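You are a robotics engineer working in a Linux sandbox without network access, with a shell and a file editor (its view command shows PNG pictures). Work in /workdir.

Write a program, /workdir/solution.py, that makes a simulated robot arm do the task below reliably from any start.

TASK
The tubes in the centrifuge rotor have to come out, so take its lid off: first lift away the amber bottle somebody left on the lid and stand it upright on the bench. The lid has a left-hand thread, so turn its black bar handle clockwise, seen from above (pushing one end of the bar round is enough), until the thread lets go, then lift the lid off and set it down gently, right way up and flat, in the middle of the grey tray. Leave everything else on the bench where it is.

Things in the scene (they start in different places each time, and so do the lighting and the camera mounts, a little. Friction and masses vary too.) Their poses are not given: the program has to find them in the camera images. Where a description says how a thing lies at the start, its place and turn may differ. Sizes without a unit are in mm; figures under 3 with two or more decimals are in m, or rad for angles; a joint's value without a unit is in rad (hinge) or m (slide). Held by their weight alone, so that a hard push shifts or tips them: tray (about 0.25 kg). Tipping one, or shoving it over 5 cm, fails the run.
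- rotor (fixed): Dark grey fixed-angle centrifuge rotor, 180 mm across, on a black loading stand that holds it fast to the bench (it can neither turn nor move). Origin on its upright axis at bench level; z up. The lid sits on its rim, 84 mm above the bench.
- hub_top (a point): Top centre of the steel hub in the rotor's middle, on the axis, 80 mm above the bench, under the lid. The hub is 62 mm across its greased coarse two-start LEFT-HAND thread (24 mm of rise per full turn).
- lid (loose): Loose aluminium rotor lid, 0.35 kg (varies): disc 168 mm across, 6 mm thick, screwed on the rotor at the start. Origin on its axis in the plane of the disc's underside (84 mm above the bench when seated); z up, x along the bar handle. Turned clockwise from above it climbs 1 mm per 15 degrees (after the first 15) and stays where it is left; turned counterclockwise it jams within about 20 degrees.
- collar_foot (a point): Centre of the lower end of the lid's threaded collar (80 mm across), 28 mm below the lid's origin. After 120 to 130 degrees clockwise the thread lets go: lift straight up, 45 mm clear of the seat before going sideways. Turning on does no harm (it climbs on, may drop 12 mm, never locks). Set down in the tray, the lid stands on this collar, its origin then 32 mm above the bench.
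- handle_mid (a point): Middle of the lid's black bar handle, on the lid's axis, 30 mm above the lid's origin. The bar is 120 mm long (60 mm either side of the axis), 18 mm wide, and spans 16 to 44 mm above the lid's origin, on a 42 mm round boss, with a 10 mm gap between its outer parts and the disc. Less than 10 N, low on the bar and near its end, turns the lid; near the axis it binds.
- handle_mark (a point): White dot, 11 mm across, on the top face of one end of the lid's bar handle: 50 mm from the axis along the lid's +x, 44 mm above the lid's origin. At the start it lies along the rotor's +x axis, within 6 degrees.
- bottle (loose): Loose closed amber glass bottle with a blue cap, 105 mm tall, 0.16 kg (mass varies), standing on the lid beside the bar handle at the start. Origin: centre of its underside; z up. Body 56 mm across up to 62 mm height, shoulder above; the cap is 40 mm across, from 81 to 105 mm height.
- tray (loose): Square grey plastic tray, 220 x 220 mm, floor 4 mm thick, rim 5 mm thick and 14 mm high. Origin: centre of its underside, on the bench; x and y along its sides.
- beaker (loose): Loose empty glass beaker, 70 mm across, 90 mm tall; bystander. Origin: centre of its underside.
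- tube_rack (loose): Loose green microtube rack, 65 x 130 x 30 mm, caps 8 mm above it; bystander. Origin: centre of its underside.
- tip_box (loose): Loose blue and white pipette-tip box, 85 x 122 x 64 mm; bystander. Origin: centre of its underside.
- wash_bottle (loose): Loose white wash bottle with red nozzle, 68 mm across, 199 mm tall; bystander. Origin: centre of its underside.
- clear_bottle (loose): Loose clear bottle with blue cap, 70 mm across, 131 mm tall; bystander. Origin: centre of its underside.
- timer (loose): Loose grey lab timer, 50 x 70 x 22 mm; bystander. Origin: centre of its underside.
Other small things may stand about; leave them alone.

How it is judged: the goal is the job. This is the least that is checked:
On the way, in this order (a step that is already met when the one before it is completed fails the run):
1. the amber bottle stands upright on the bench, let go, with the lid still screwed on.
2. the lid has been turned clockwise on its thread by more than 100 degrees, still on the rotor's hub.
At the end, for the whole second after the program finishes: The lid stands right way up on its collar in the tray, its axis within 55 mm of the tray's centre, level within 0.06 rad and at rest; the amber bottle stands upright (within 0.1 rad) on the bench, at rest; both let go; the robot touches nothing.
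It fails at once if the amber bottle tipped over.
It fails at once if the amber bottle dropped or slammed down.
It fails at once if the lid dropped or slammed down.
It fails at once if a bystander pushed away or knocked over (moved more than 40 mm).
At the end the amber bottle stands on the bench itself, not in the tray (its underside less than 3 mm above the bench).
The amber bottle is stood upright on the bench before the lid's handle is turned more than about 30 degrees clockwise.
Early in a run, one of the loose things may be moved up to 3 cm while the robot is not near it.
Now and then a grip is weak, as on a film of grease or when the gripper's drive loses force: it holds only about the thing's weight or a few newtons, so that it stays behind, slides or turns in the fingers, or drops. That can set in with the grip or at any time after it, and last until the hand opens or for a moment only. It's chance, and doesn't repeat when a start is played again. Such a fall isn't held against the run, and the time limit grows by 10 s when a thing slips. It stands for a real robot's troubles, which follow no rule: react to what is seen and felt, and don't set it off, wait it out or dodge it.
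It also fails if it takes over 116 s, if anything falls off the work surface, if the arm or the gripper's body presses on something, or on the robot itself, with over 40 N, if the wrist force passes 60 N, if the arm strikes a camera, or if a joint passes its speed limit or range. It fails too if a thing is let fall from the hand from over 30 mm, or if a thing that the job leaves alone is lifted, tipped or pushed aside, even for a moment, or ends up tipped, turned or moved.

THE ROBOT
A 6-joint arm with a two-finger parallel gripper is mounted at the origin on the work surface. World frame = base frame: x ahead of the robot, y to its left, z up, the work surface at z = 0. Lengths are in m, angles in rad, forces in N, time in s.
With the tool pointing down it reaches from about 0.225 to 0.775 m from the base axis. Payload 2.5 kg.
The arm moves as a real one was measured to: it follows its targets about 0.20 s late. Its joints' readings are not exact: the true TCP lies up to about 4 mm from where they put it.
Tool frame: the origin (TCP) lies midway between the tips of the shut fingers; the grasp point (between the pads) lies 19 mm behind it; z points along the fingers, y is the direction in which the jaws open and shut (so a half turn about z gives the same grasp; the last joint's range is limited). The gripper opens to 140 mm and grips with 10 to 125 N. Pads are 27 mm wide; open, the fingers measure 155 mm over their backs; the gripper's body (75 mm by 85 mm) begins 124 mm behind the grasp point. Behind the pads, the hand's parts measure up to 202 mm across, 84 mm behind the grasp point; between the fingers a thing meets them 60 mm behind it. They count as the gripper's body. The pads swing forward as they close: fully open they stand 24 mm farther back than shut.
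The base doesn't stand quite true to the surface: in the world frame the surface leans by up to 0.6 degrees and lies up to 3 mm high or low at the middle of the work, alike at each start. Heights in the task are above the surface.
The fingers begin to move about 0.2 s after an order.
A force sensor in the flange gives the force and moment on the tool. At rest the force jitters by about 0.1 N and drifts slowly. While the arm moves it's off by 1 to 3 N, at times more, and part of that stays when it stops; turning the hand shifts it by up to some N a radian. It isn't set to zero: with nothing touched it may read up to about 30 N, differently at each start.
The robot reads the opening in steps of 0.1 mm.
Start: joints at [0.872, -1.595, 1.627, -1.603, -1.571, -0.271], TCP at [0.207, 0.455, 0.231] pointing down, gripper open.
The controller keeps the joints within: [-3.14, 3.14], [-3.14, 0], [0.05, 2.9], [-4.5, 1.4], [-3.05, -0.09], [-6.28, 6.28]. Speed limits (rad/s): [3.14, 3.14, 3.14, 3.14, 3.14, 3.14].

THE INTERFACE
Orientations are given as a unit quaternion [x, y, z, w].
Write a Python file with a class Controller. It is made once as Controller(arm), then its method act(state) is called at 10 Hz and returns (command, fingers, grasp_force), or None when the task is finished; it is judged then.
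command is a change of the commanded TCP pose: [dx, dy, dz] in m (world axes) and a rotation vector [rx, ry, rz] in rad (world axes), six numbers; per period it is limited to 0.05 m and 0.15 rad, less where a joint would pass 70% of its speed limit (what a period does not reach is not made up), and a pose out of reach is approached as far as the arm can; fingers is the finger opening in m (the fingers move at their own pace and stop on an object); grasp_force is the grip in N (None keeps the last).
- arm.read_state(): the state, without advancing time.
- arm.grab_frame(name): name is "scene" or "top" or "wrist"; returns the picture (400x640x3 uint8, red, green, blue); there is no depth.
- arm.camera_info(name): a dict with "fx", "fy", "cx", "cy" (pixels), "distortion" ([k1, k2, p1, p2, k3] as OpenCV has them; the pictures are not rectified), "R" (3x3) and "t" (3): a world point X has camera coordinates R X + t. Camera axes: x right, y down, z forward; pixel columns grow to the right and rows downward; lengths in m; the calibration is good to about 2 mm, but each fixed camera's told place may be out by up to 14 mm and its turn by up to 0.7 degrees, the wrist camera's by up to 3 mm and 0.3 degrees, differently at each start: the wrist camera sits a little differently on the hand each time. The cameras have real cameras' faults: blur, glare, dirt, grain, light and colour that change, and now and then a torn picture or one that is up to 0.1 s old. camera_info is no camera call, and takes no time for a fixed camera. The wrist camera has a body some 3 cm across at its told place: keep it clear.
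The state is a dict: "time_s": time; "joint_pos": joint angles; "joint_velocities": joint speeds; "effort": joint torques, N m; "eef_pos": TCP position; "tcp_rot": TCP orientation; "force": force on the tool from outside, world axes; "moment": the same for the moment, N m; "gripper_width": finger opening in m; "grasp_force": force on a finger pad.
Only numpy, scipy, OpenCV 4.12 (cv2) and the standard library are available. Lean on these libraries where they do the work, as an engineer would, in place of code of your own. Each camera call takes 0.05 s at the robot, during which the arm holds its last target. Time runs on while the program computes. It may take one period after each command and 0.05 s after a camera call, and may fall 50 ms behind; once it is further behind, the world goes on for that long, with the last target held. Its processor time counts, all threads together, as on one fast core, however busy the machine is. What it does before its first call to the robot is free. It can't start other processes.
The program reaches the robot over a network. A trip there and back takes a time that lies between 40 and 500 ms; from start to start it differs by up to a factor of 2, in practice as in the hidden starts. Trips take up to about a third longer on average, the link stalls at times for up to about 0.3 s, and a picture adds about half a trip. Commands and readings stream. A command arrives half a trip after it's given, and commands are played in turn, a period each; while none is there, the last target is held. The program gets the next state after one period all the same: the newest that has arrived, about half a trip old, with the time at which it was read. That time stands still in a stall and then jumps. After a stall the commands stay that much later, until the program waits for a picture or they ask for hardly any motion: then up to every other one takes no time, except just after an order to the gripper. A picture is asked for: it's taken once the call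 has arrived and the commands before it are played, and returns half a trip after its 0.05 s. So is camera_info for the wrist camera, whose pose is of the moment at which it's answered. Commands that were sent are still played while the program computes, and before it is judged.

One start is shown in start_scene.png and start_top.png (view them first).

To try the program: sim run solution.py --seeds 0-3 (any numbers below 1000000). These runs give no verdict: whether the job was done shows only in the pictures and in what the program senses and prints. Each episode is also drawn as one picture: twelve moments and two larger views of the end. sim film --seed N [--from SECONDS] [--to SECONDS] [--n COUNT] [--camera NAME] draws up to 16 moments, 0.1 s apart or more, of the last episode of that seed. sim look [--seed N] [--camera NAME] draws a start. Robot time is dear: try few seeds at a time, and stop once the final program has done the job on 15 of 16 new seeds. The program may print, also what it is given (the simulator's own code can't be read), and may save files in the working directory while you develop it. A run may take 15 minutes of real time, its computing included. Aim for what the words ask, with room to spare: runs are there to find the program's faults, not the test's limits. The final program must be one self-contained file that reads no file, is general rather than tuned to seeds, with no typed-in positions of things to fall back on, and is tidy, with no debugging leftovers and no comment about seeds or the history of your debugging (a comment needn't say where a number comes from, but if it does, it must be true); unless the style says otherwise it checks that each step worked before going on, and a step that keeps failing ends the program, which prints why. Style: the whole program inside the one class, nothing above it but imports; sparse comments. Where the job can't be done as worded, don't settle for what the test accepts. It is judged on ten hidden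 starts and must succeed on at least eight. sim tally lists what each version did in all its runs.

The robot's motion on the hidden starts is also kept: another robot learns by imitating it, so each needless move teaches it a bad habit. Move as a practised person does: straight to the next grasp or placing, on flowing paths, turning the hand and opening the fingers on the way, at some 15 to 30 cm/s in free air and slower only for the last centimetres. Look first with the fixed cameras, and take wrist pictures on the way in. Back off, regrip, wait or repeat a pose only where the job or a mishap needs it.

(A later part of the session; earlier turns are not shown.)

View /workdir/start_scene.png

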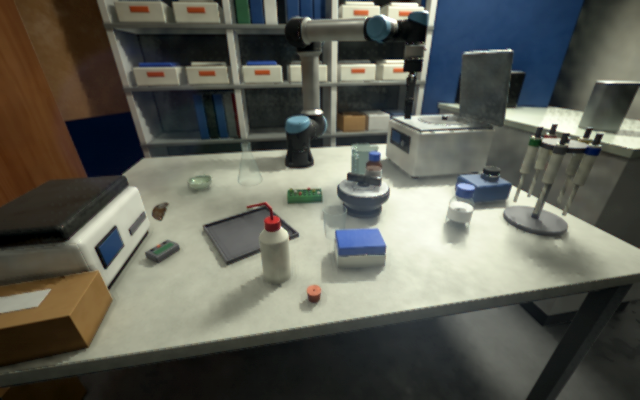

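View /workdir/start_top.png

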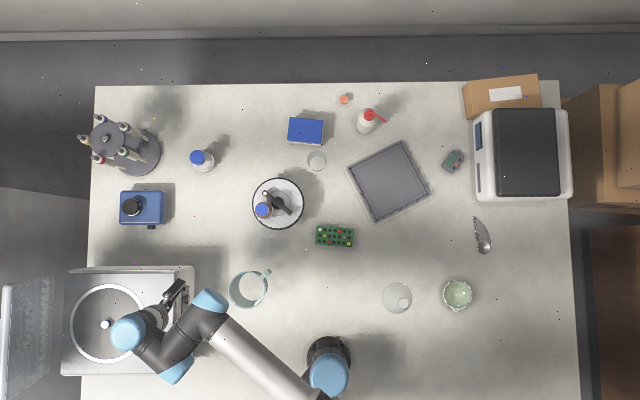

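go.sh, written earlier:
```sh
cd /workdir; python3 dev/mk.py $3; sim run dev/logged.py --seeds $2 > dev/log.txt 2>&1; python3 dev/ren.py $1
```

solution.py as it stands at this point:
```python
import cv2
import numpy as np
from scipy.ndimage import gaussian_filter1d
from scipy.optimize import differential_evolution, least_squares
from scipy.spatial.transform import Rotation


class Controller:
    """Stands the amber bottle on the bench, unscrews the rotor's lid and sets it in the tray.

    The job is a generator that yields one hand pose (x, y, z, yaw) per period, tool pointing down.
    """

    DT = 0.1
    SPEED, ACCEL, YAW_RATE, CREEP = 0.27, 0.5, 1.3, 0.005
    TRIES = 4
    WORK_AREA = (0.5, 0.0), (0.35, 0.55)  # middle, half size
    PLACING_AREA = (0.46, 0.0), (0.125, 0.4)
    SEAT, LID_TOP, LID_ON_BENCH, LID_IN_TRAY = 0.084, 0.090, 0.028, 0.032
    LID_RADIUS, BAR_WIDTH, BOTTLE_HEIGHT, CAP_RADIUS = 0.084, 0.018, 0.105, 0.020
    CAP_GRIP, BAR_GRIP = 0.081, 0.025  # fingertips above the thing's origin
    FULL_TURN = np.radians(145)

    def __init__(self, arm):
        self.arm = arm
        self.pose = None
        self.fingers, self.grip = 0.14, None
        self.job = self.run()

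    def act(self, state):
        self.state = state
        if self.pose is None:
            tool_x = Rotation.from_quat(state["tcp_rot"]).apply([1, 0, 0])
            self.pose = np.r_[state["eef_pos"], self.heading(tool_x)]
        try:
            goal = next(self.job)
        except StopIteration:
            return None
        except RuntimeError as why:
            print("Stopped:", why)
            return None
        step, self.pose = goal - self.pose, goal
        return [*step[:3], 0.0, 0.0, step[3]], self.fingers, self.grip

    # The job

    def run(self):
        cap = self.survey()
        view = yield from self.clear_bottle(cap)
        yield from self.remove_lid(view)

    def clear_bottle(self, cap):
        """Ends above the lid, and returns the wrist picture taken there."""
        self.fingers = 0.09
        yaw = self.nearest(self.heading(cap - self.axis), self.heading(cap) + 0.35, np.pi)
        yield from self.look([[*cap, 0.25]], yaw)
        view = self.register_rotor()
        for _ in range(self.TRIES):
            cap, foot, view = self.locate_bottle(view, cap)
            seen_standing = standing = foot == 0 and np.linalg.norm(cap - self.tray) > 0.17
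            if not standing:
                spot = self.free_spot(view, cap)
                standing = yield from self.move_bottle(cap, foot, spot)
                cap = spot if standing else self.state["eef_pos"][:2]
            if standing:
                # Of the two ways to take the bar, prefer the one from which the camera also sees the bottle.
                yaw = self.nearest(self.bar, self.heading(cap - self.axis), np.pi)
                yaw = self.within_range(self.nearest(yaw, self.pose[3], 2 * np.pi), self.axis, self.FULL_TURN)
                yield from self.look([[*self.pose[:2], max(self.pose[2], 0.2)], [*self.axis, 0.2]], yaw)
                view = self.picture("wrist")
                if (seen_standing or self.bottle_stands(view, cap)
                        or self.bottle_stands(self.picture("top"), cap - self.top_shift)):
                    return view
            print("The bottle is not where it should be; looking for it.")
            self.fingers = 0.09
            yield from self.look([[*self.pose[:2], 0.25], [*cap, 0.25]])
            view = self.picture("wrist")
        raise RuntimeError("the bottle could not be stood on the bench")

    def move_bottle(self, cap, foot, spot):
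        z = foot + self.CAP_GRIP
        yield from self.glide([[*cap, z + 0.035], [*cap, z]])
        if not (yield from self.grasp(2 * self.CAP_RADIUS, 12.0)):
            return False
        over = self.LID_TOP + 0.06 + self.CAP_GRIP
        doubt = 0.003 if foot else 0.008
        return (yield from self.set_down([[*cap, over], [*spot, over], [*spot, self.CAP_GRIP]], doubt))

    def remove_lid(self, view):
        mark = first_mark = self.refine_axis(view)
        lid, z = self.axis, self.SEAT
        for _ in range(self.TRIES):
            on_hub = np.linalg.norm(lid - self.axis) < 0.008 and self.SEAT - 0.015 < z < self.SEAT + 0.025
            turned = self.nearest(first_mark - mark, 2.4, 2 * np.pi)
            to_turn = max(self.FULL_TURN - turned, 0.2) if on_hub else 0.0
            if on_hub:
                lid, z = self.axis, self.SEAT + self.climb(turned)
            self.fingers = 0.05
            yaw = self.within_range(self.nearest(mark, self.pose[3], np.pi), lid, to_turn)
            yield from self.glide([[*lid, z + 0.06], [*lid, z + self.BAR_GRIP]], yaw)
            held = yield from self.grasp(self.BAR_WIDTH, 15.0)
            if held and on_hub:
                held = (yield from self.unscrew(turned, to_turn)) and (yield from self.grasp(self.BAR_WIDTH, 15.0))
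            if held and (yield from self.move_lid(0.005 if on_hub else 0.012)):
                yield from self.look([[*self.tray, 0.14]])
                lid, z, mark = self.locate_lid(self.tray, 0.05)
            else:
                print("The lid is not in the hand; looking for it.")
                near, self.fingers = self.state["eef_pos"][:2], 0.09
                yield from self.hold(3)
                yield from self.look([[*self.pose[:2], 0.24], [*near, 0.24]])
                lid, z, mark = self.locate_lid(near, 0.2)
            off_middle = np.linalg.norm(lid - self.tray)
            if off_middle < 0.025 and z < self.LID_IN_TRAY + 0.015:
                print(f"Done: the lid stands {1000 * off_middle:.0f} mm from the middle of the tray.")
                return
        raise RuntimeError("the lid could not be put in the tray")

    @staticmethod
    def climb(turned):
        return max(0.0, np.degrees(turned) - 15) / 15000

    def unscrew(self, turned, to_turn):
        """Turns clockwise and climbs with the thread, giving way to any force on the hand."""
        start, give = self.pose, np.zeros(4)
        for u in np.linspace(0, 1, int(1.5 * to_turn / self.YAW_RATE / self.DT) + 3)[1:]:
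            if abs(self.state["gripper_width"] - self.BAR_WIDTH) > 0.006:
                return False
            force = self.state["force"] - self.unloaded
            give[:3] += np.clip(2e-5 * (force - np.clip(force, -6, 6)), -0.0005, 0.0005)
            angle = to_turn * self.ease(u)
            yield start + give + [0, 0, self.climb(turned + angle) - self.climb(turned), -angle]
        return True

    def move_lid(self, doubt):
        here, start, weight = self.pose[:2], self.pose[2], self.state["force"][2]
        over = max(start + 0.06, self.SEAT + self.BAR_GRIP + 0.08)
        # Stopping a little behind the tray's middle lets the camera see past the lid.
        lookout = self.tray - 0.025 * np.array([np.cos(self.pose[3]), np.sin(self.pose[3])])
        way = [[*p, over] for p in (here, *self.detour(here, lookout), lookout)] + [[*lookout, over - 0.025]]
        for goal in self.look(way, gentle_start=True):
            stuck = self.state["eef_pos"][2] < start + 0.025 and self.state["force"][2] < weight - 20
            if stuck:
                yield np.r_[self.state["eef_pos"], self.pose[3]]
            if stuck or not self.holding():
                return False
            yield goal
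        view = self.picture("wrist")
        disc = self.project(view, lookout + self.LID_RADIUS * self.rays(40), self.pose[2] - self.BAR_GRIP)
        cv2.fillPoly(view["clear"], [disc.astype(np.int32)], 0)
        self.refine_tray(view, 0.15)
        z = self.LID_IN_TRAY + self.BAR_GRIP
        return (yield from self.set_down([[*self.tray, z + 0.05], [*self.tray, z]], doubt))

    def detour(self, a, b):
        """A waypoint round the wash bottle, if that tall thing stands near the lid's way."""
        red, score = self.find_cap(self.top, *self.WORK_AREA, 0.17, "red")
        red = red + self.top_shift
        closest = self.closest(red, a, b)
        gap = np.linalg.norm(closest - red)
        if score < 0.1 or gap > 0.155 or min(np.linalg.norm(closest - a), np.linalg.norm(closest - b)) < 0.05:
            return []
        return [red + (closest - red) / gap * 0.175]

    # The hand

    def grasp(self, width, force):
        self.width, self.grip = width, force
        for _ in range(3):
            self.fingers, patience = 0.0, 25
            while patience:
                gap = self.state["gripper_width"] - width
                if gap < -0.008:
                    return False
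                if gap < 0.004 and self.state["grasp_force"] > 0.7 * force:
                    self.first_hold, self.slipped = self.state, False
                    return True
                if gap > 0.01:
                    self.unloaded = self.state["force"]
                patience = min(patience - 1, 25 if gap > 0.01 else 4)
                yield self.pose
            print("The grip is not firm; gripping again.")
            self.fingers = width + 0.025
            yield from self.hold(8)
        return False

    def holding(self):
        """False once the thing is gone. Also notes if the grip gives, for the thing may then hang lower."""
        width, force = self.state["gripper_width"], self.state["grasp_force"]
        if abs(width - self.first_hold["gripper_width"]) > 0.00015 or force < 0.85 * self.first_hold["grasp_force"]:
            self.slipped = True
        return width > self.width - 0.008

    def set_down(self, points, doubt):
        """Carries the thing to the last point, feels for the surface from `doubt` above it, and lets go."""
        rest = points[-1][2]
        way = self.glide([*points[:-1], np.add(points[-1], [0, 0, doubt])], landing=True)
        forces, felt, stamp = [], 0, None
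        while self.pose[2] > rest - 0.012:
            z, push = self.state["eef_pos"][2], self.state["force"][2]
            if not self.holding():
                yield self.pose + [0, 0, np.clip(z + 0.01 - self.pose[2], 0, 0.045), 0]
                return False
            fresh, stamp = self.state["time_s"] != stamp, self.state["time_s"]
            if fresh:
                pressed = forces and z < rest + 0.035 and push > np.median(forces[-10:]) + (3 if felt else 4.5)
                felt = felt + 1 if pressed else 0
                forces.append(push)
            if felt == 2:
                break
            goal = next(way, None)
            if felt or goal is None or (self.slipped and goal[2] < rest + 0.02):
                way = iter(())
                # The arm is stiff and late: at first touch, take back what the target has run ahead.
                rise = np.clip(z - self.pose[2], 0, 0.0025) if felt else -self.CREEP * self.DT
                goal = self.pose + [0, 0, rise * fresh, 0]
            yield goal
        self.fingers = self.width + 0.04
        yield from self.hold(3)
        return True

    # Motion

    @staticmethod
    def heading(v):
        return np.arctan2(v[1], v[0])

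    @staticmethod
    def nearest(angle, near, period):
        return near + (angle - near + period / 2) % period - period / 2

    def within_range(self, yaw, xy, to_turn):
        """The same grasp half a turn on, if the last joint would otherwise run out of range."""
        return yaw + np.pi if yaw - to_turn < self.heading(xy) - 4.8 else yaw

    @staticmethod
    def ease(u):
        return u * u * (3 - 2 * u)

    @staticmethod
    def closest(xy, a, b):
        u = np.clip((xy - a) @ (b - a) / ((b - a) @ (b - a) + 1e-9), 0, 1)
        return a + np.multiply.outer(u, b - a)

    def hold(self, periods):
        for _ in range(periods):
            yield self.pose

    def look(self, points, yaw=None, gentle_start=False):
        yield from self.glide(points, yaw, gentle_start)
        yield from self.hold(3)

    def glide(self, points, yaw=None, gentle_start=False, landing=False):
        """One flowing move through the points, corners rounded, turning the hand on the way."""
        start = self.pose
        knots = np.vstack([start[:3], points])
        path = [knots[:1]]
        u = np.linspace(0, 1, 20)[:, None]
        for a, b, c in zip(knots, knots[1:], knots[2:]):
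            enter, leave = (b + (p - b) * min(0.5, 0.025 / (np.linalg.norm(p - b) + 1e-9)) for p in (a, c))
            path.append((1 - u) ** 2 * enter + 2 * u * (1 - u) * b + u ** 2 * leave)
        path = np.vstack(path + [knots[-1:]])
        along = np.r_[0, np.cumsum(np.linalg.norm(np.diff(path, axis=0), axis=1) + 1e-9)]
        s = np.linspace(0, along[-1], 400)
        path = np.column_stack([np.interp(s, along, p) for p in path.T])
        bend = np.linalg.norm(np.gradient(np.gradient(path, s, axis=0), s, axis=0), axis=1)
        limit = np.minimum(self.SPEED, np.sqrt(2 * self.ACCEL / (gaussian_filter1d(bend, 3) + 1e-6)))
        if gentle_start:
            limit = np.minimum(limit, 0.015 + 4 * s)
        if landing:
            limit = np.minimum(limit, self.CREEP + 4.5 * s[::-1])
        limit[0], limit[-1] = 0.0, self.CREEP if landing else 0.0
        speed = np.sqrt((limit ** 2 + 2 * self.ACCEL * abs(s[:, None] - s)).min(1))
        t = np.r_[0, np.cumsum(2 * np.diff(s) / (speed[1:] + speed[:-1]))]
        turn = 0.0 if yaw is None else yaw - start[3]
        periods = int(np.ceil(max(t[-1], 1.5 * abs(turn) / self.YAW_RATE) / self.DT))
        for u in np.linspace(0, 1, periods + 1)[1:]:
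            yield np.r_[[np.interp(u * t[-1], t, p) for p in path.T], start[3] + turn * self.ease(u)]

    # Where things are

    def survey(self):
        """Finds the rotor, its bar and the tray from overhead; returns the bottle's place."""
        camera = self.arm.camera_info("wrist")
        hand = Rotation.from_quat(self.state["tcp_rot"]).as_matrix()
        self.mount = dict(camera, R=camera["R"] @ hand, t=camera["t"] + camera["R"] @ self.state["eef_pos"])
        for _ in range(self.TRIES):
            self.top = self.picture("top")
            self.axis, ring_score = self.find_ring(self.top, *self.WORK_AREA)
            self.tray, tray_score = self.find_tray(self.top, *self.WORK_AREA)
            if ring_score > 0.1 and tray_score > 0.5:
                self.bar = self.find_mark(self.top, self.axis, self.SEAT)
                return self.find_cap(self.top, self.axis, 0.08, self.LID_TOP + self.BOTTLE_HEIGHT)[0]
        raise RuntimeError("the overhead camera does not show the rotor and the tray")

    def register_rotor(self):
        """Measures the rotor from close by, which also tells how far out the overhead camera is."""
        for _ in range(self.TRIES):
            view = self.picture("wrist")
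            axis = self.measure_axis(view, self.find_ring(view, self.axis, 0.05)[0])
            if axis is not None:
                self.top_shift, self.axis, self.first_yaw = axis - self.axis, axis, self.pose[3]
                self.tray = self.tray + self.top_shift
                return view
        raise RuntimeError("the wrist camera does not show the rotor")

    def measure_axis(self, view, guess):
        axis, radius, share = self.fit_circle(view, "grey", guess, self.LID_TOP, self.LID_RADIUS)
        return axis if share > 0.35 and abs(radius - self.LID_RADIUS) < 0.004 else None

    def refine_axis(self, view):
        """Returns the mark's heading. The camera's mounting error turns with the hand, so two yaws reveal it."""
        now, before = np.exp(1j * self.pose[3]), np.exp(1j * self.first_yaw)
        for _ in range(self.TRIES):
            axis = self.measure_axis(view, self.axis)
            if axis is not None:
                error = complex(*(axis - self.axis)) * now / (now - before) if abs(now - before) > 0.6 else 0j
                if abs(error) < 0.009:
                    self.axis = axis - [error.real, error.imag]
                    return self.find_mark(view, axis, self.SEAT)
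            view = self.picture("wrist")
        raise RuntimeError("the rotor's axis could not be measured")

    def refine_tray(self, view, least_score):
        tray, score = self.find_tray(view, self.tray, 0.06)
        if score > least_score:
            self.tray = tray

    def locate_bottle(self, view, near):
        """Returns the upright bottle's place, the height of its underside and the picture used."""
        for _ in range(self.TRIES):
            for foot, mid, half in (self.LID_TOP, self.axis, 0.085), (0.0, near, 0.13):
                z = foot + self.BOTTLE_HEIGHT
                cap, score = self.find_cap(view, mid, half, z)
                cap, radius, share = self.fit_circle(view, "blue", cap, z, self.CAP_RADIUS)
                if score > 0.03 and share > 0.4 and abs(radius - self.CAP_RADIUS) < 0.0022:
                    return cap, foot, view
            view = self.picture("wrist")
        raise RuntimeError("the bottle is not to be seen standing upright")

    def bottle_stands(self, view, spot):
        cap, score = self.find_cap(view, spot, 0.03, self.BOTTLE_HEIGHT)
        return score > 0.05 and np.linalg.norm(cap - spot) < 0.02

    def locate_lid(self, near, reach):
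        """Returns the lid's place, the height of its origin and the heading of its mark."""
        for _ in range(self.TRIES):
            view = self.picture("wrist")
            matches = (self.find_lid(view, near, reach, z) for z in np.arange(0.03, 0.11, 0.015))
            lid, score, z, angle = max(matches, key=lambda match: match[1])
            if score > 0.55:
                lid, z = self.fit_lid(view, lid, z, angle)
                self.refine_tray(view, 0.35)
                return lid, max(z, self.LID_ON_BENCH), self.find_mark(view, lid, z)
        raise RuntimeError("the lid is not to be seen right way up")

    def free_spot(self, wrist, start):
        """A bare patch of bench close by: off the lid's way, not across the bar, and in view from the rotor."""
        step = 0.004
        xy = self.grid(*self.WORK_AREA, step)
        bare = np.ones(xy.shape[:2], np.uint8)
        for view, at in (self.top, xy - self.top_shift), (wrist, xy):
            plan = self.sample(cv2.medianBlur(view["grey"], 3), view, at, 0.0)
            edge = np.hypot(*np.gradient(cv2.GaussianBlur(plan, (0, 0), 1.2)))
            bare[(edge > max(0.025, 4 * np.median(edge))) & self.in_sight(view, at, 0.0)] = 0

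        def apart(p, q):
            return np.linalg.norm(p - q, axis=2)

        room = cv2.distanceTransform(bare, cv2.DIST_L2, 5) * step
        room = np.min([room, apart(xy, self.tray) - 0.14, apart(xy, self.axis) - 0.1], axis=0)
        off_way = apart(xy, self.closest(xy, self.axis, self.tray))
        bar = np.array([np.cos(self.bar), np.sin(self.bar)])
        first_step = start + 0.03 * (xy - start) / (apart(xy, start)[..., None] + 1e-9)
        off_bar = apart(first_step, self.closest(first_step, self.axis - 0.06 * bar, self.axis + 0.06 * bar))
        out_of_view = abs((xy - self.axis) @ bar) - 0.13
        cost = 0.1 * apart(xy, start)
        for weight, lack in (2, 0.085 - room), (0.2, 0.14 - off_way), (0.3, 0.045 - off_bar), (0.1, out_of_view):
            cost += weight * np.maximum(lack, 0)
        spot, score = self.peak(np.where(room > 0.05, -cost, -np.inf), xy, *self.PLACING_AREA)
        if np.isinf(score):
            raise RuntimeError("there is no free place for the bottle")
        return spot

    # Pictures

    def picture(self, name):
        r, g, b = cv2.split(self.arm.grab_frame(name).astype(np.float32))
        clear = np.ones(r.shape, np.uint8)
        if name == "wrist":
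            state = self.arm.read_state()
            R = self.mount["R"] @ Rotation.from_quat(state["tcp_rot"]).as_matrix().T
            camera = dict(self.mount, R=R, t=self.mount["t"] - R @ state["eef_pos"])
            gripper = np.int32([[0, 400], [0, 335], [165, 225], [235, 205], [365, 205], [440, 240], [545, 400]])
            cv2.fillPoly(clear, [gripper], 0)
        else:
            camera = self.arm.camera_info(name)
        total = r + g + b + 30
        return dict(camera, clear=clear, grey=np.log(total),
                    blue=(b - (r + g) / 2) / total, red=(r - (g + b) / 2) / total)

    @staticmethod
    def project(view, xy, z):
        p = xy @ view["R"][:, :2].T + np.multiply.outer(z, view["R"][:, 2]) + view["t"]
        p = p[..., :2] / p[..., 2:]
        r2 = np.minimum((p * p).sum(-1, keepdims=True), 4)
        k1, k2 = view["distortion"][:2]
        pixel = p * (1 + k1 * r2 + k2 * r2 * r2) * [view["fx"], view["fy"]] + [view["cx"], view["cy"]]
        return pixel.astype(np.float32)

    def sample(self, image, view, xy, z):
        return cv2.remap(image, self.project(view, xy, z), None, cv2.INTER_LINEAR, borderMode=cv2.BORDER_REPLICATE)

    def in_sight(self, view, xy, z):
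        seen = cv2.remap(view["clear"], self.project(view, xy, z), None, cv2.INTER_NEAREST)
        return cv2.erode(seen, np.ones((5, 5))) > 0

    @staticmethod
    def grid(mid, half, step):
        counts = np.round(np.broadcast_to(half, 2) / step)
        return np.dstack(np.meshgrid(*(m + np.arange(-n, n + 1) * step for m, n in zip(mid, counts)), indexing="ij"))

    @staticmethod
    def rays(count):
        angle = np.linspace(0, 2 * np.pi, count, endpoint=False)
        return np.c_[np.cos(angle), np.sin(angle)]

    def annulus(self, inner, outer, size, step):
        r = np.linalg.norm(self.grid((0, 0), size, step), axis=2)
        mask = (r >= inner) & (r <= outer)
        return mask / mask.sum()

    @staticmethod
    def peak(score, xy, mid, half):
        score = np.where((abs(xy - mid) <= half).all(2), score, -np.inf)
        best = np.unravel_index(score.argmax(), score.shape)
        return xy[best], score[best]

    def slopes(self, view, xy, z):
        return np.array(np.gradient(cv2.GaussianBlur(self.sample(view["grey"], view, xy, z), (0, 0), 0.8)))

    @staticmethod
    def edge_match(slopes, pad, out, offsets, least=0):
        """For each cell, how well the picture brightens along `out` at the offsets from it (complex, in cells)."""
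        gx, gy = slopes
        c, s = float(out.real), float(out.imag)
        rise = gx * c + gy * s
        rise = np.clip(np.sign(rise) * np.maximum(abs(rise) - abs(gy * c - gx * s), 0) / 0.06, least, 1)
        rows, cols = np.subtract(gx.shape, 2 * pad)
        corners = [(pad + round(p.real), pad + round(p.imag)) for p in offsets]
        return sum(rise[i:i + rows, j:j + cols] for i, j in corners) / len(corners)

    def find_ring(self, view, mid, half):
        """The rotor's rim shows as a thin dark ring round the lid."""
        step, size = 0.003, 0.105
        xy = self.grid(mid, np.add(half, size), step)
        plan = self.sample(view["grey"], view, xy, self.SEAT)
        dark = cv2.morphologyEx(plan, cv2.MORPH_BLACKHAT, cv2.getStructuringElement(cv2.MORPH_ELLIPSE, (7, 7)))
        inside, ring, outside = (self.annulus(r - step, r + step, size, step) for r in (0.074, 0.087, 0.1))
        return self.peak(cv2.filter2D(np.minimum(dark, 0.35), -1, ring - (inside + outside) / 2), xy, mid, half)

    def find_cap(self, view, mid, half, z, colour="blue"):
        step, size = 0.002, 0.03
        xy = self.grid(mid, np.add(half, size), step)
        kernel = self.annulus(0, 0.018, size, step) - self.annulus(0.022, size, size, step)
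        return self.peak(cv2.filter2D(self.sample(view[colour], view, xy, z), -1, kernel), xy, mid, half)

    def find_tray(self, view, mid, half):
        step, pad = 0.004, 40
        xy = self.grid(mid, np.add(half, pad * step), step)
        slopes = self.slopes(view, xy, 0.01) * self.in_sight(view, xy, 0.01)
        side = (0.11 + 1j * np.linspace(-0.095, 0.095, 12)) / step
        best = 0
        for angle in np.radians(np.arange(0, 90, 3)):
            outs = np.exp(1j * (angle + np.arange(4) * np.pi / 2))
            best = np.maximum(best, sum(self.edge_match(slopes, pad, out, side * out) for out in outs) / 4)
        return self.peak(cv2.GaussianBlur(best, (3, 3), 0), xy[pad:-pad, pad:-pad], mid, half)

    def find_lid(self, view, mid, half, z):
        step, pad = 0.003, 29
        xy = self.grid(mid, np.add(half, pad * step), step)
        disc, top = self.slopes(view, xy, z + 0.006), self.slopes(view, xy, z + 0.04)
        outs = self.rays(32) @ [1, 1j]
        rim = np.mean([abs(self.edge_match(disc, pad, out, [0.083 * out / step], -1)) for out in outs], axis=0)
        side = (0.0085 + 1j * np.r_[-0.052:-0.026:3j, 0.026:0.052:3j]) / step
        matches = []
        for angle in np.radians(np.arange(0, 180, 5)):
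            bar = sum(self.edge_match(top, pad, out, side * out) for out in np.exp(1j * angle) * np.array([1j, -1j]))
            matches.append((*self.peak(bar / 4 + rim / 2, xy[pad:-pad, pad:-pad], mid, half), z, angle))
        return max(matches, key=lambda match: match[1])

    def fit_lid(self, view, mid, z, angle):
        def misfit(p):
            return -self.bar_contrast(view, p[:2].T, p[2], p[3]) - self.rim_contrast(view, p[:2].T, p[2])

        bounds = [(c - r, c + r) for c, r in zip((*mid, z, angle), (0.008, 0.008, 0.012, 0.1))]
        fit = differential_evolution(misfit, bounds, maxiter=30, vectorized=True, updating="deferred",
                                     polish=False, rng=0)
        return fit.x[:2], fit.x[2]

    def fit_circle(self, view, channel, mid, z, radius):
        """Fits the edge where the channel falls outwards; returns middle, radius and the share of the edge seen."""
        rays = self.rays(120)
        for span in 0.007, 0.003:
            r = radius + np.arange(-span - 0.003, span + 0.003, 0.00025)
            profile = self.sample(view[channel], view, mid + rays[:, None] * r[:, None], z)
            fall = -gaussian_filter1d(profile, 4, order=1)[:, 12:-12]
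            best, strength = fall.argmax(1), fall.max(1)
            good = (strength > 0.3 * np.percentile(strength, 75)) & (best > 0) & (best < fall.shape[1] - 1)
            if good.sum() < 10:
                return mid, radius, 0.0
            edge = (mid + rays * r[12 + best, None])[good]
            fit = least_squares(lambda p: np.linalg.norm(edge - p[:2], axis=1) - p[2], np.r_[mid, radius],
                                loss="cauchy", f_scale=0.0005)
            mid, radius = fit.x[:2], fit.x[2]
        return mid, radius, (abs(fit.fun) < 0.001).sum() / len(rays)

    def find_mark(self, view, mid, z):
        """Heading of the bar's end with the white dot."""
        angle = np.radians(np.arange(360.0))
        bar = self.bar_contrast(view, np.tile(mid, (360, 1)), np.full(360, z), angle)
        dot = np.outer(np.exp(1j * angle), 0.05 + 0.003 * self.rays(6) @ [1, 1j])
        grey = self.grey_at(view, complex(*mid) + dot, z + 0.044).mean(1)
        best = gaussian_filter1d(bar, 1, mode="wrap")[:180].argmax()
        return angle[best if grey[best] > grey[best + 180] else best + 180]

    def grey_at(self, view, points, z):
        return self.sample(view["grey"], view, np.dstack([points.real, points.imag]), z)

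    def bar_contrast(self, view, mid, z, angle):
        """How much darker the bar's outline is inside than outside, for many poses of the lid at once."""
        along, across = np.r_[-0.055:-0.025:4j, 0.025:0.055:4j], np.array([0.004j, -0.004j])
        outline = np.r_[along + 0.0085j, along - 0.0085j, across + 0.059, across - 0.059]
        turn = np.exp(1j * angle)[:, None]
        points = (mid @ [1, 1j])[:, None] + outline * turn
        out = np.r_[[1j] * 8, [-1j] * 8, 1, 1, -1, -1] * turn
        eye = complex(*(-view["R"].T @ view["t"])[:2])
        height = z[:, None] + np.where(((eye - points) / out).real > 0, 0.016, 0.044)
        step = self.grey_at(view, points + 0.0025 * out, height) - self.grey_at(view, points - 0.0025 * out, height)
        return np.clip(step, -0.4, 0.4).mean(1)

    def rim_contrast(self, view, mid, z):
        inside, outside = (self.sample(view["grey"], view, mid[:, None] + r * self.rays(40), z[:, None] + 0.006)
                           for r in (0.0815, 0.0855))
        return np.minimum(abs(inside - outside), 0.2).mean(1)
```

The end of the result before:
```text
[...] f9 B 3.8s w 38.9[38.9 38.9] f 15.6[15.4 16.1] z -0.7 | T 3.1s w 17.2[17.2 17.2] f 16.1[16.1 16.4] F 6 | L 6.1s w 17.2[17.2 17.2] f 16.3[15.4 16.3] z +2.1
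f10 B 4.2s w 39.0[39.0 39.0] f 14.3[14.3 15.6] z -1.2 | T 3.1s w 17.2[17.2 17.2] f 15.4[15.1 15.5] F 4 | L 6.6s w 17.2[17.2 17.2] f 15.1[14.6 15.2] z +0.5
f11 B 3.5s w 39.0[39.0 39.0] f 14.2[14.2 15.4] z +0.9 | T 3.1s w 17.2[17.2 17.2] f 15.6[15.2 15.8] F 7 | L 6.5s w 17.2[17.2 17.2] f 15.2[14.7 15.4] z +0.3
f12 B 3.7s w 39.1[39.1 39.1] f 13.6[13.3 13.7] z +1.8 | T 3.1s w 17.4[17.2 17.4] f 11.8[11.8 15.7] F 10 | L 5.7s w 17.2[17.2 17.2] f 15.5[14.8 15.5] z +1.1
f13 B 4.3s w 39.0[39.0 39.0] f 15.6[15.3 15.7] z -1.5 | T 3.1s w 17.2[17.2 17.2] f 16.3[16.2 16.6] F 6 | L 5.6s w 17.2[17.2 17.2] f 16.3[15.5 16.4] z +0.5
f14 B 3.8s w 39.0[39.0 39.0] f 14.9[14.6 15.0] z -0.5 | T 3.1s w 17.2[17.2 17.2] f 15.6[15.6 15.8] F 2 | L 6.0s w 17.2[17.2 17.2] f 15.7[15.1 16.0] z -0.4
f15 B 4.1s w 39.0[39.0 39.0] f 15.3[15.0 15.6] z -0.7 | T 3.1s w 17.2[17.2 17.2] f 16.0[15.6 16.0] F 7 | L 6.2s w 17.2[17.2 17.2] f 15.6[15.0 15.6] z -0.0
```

```bash
cd /workdir; python3 - <<'E'
s=open('solution.py').read()
s=s.replace('''                    self.first_hold, self.slipped = self.state, False
''','''                    self.first_hold, self.slipped = self.state, False
                    self.settled_at = self.state["time_s"] + 0.25
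''')
s=s.replace('''        if abs(width - self.first_hold["gripper_width"]) > 0.00015 or''','''        if self.state["time_s"] < self.settled_at and force > self.first_hold["grasp_force"]:
            self.first_hold = self.state
        if abs(width - self.first_hold["gripper_width"]) > 0.00015 or''')
open('solution.py','w').write(s)
E
cat dev/trace.py > dev/mis.py; cat >> dev/mis.py <<'E'
class Mid(Tr):
    n=0; k=0; done=False; mode=None
    def act(s,st):
        r=super().act(st)
        g=s.job; names=[]
        while g is not None and getattr(g,'gi_code',None): names.append(g.gi_code.co_name); g=g.gi_yieldfrom
        if s.mode is None:
            K=np.array([[.548,-.18],[.587,.234],[.485,-.321],[.446,-.303],[.485,-.375],[.548,.189]])
            s.mode=int(np.linalg.norm(K-s.axis,axis=1).argmin()); print('mode',s.mode)
        if not r or s.done: return r
        fire=False
        if s.mode in (0,1,2) and 'move_bottle' in names and 'set_down' in names:
            d=np.linalg.norm(st['eef_pos'][:2]-s.axis); dc=np.linalg.norm(s.pose[:2]-s.axis)
            fire=[dc>.15, dc>.15 and s.pose[2]<.2, dc>.15 and s.pose[2]<.105][s.mode]
        if s.mode==3 and 'unscrew' in names: s.k+=1; fire=s.k>15
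        if s.mode==4 and 'move_lid' in names: s.k+=1; fire=s.k>3
        if s.mode==5 and 'move_lid' in names and 'set_down' in names: fire=s.pose[2]<.085
        if fire or s.n:
            s.n+=1
            if s.n>=(3 if s.mode in(3,4) else 1): s.done=True
            return r[0],s.width+.012,r[2]
        return r
E
bash dev/go.sh g 16-21 dev/mis.py | grep -v drawn; ls pics | tail -14
```

```bash
cd /workdir; python3 - <<'E'
import cv2,glob,numpy as np
ims=[cv2.imread(sorted(glob.glob('pics/film_*_%d.png'%s))[-1])[675:,600:] for s in range(8,16)]
ims=[cv2.resize(i[100:400,80:520],None,fx=1.1,fy=1.1) for i in ims]
cv2.imwrite('dev/m1.png',np.vstack([np.hstack(ims[:4]),np.hstack(ims[4:])]))
E
```

View /workdir/dev/m1.png

```text
seed 16: ran (16.2 s, 0.1 s of it while the program computed)
  peaks (forces smoothed over 0.04 s; joint_speed as a share of its limit): {'wrist_N': 4.27, 'joint_speed': 0.21}
  printed:
    mode 0
    The bottle is not where it should be; looking for it.
    The bottle is not where it should be; looking for it.
    Stopped: the bottle is not to be seen standing upright
    tray 0.90 d172; grey r83.7 q0.93; blue r20.1 q1.00; spot 0.51 -0.35; SLIP@6.4; blue r20.1 q0.98; spot 0.51 -0.35; SLIP@11.5; blue r16.4 q0.16; blue r15.9 q0.43; blue r17.2 q0.18; blue r15.9 q0.43; blue r17.8 q0.17; blue r15.7 q0.46; blue r18.4 q0.20; blue r15.9 q0.45
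seed 17: ran (11.67 s, 0.09 s of it while the program computed)
  peaks (forces smoothed over 0.04 s; joint_speed as a share of its limit): {'wrist_N': 3.17, 'joint_speed': 0.17}
  printed:
    mode 1
    The bottle is not where it should be; looking for it.
    Stopped: the bottle is not to be seen standing upright
    tray 0.98 d136; grey r84.0 q0.86; blue r19.6 q0.96; spot 0.51 0.38; SLIP@7.1; blue r70555.7 q0.14; blue r15.4 q0.62; blue r279.9 q0.14; blue r17.4 q0.60; blue r227.7 q0.23; blue r17.4 q0.59; blue r49.6 q0.19; blue r17.4 q0.57
seed 18: stopped at 9.90 s: the force at the wrist passed 60 N (9.9 s, 0.09 s of it while the program computed)
  peaks (forces smoothed over 0.04 s; joint_speed as a share of its limit): {'wrist_N': 64.39, 'joint_speed': 0.25}
  printed:
    mode 2
seed 19: ran (32.51 s, 0.42 s of it while the program computed)
  peaks (forces smoothed over 0.04 s; joint_speed as a share of its limit): {'wrist_N': 18.29, 'joint_speed': 0.5}
  printed:
    mode 3
    The lid is not in the hand; looking for it.
    Done: the lid stands 3 mm from the middle of the tray.
    tray 0.95 d319; grey r83.1 q0.92; blue r20.0 q0.96; spot 0.58 -0.17; stands True; grey r82.9 q0.90; lid z86; tray 0.00 d85; tray 0.45 d25; lid z33; tray 0.54 d0
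seed 20: ran (34.84 s, 0.44 s of it while the program computed)
  peaks (forces smoothed over 0.04 s; joint_speed as a share of its limit): {'wrist_N': 29.11, 'joint_speed': 0.38}
  printed:
    mode 4
    The lid is not in the hand; looking for it.
    Done: the lid stands 2 mm from the middle of the tray.
    tray 0.98 d225; grey r83.5 q0.88; blue r19.1 q0.87; spot 0.34 -0.24; stands False; stands True; grey r83.6 q0.90; SLIP@19.3; lid z94; tray 0.38 d16; tray 0.56 d13; lid z32; tray 0.55 d0
seed 21: ran (25.67 s, 0.32 s of it while the program computed)
  peaks (forces smoothed over 0.04 s; joint_speed as a share of its limit): {'wrist_N': 17.73, 'joint_speed': 0.45}
  printed:
    mode 5
    The lid is not in the hand; looking for it.
    Done: the lid stands 4 mm from the middle of the tray.
    tray 0.95 d263; grey r83.2 q0.83; blue r20.3 q0.88; spot 0.48 0.36; stands True; grey r83.4 q0.89; SLIP@17.4; tray 0.50 d27; lid z31; tray 0.56 d4
6 run

film_47_13.png
film_47_14.png
film_47_15.png
film_47_8.png
film_47_9.png
film_53_16.png
film_53_17.png
film_53_18.png
film_53_19.png
film_53_20.png
film_53_21.png
look_1.png
look_2.png
look_3.png
```

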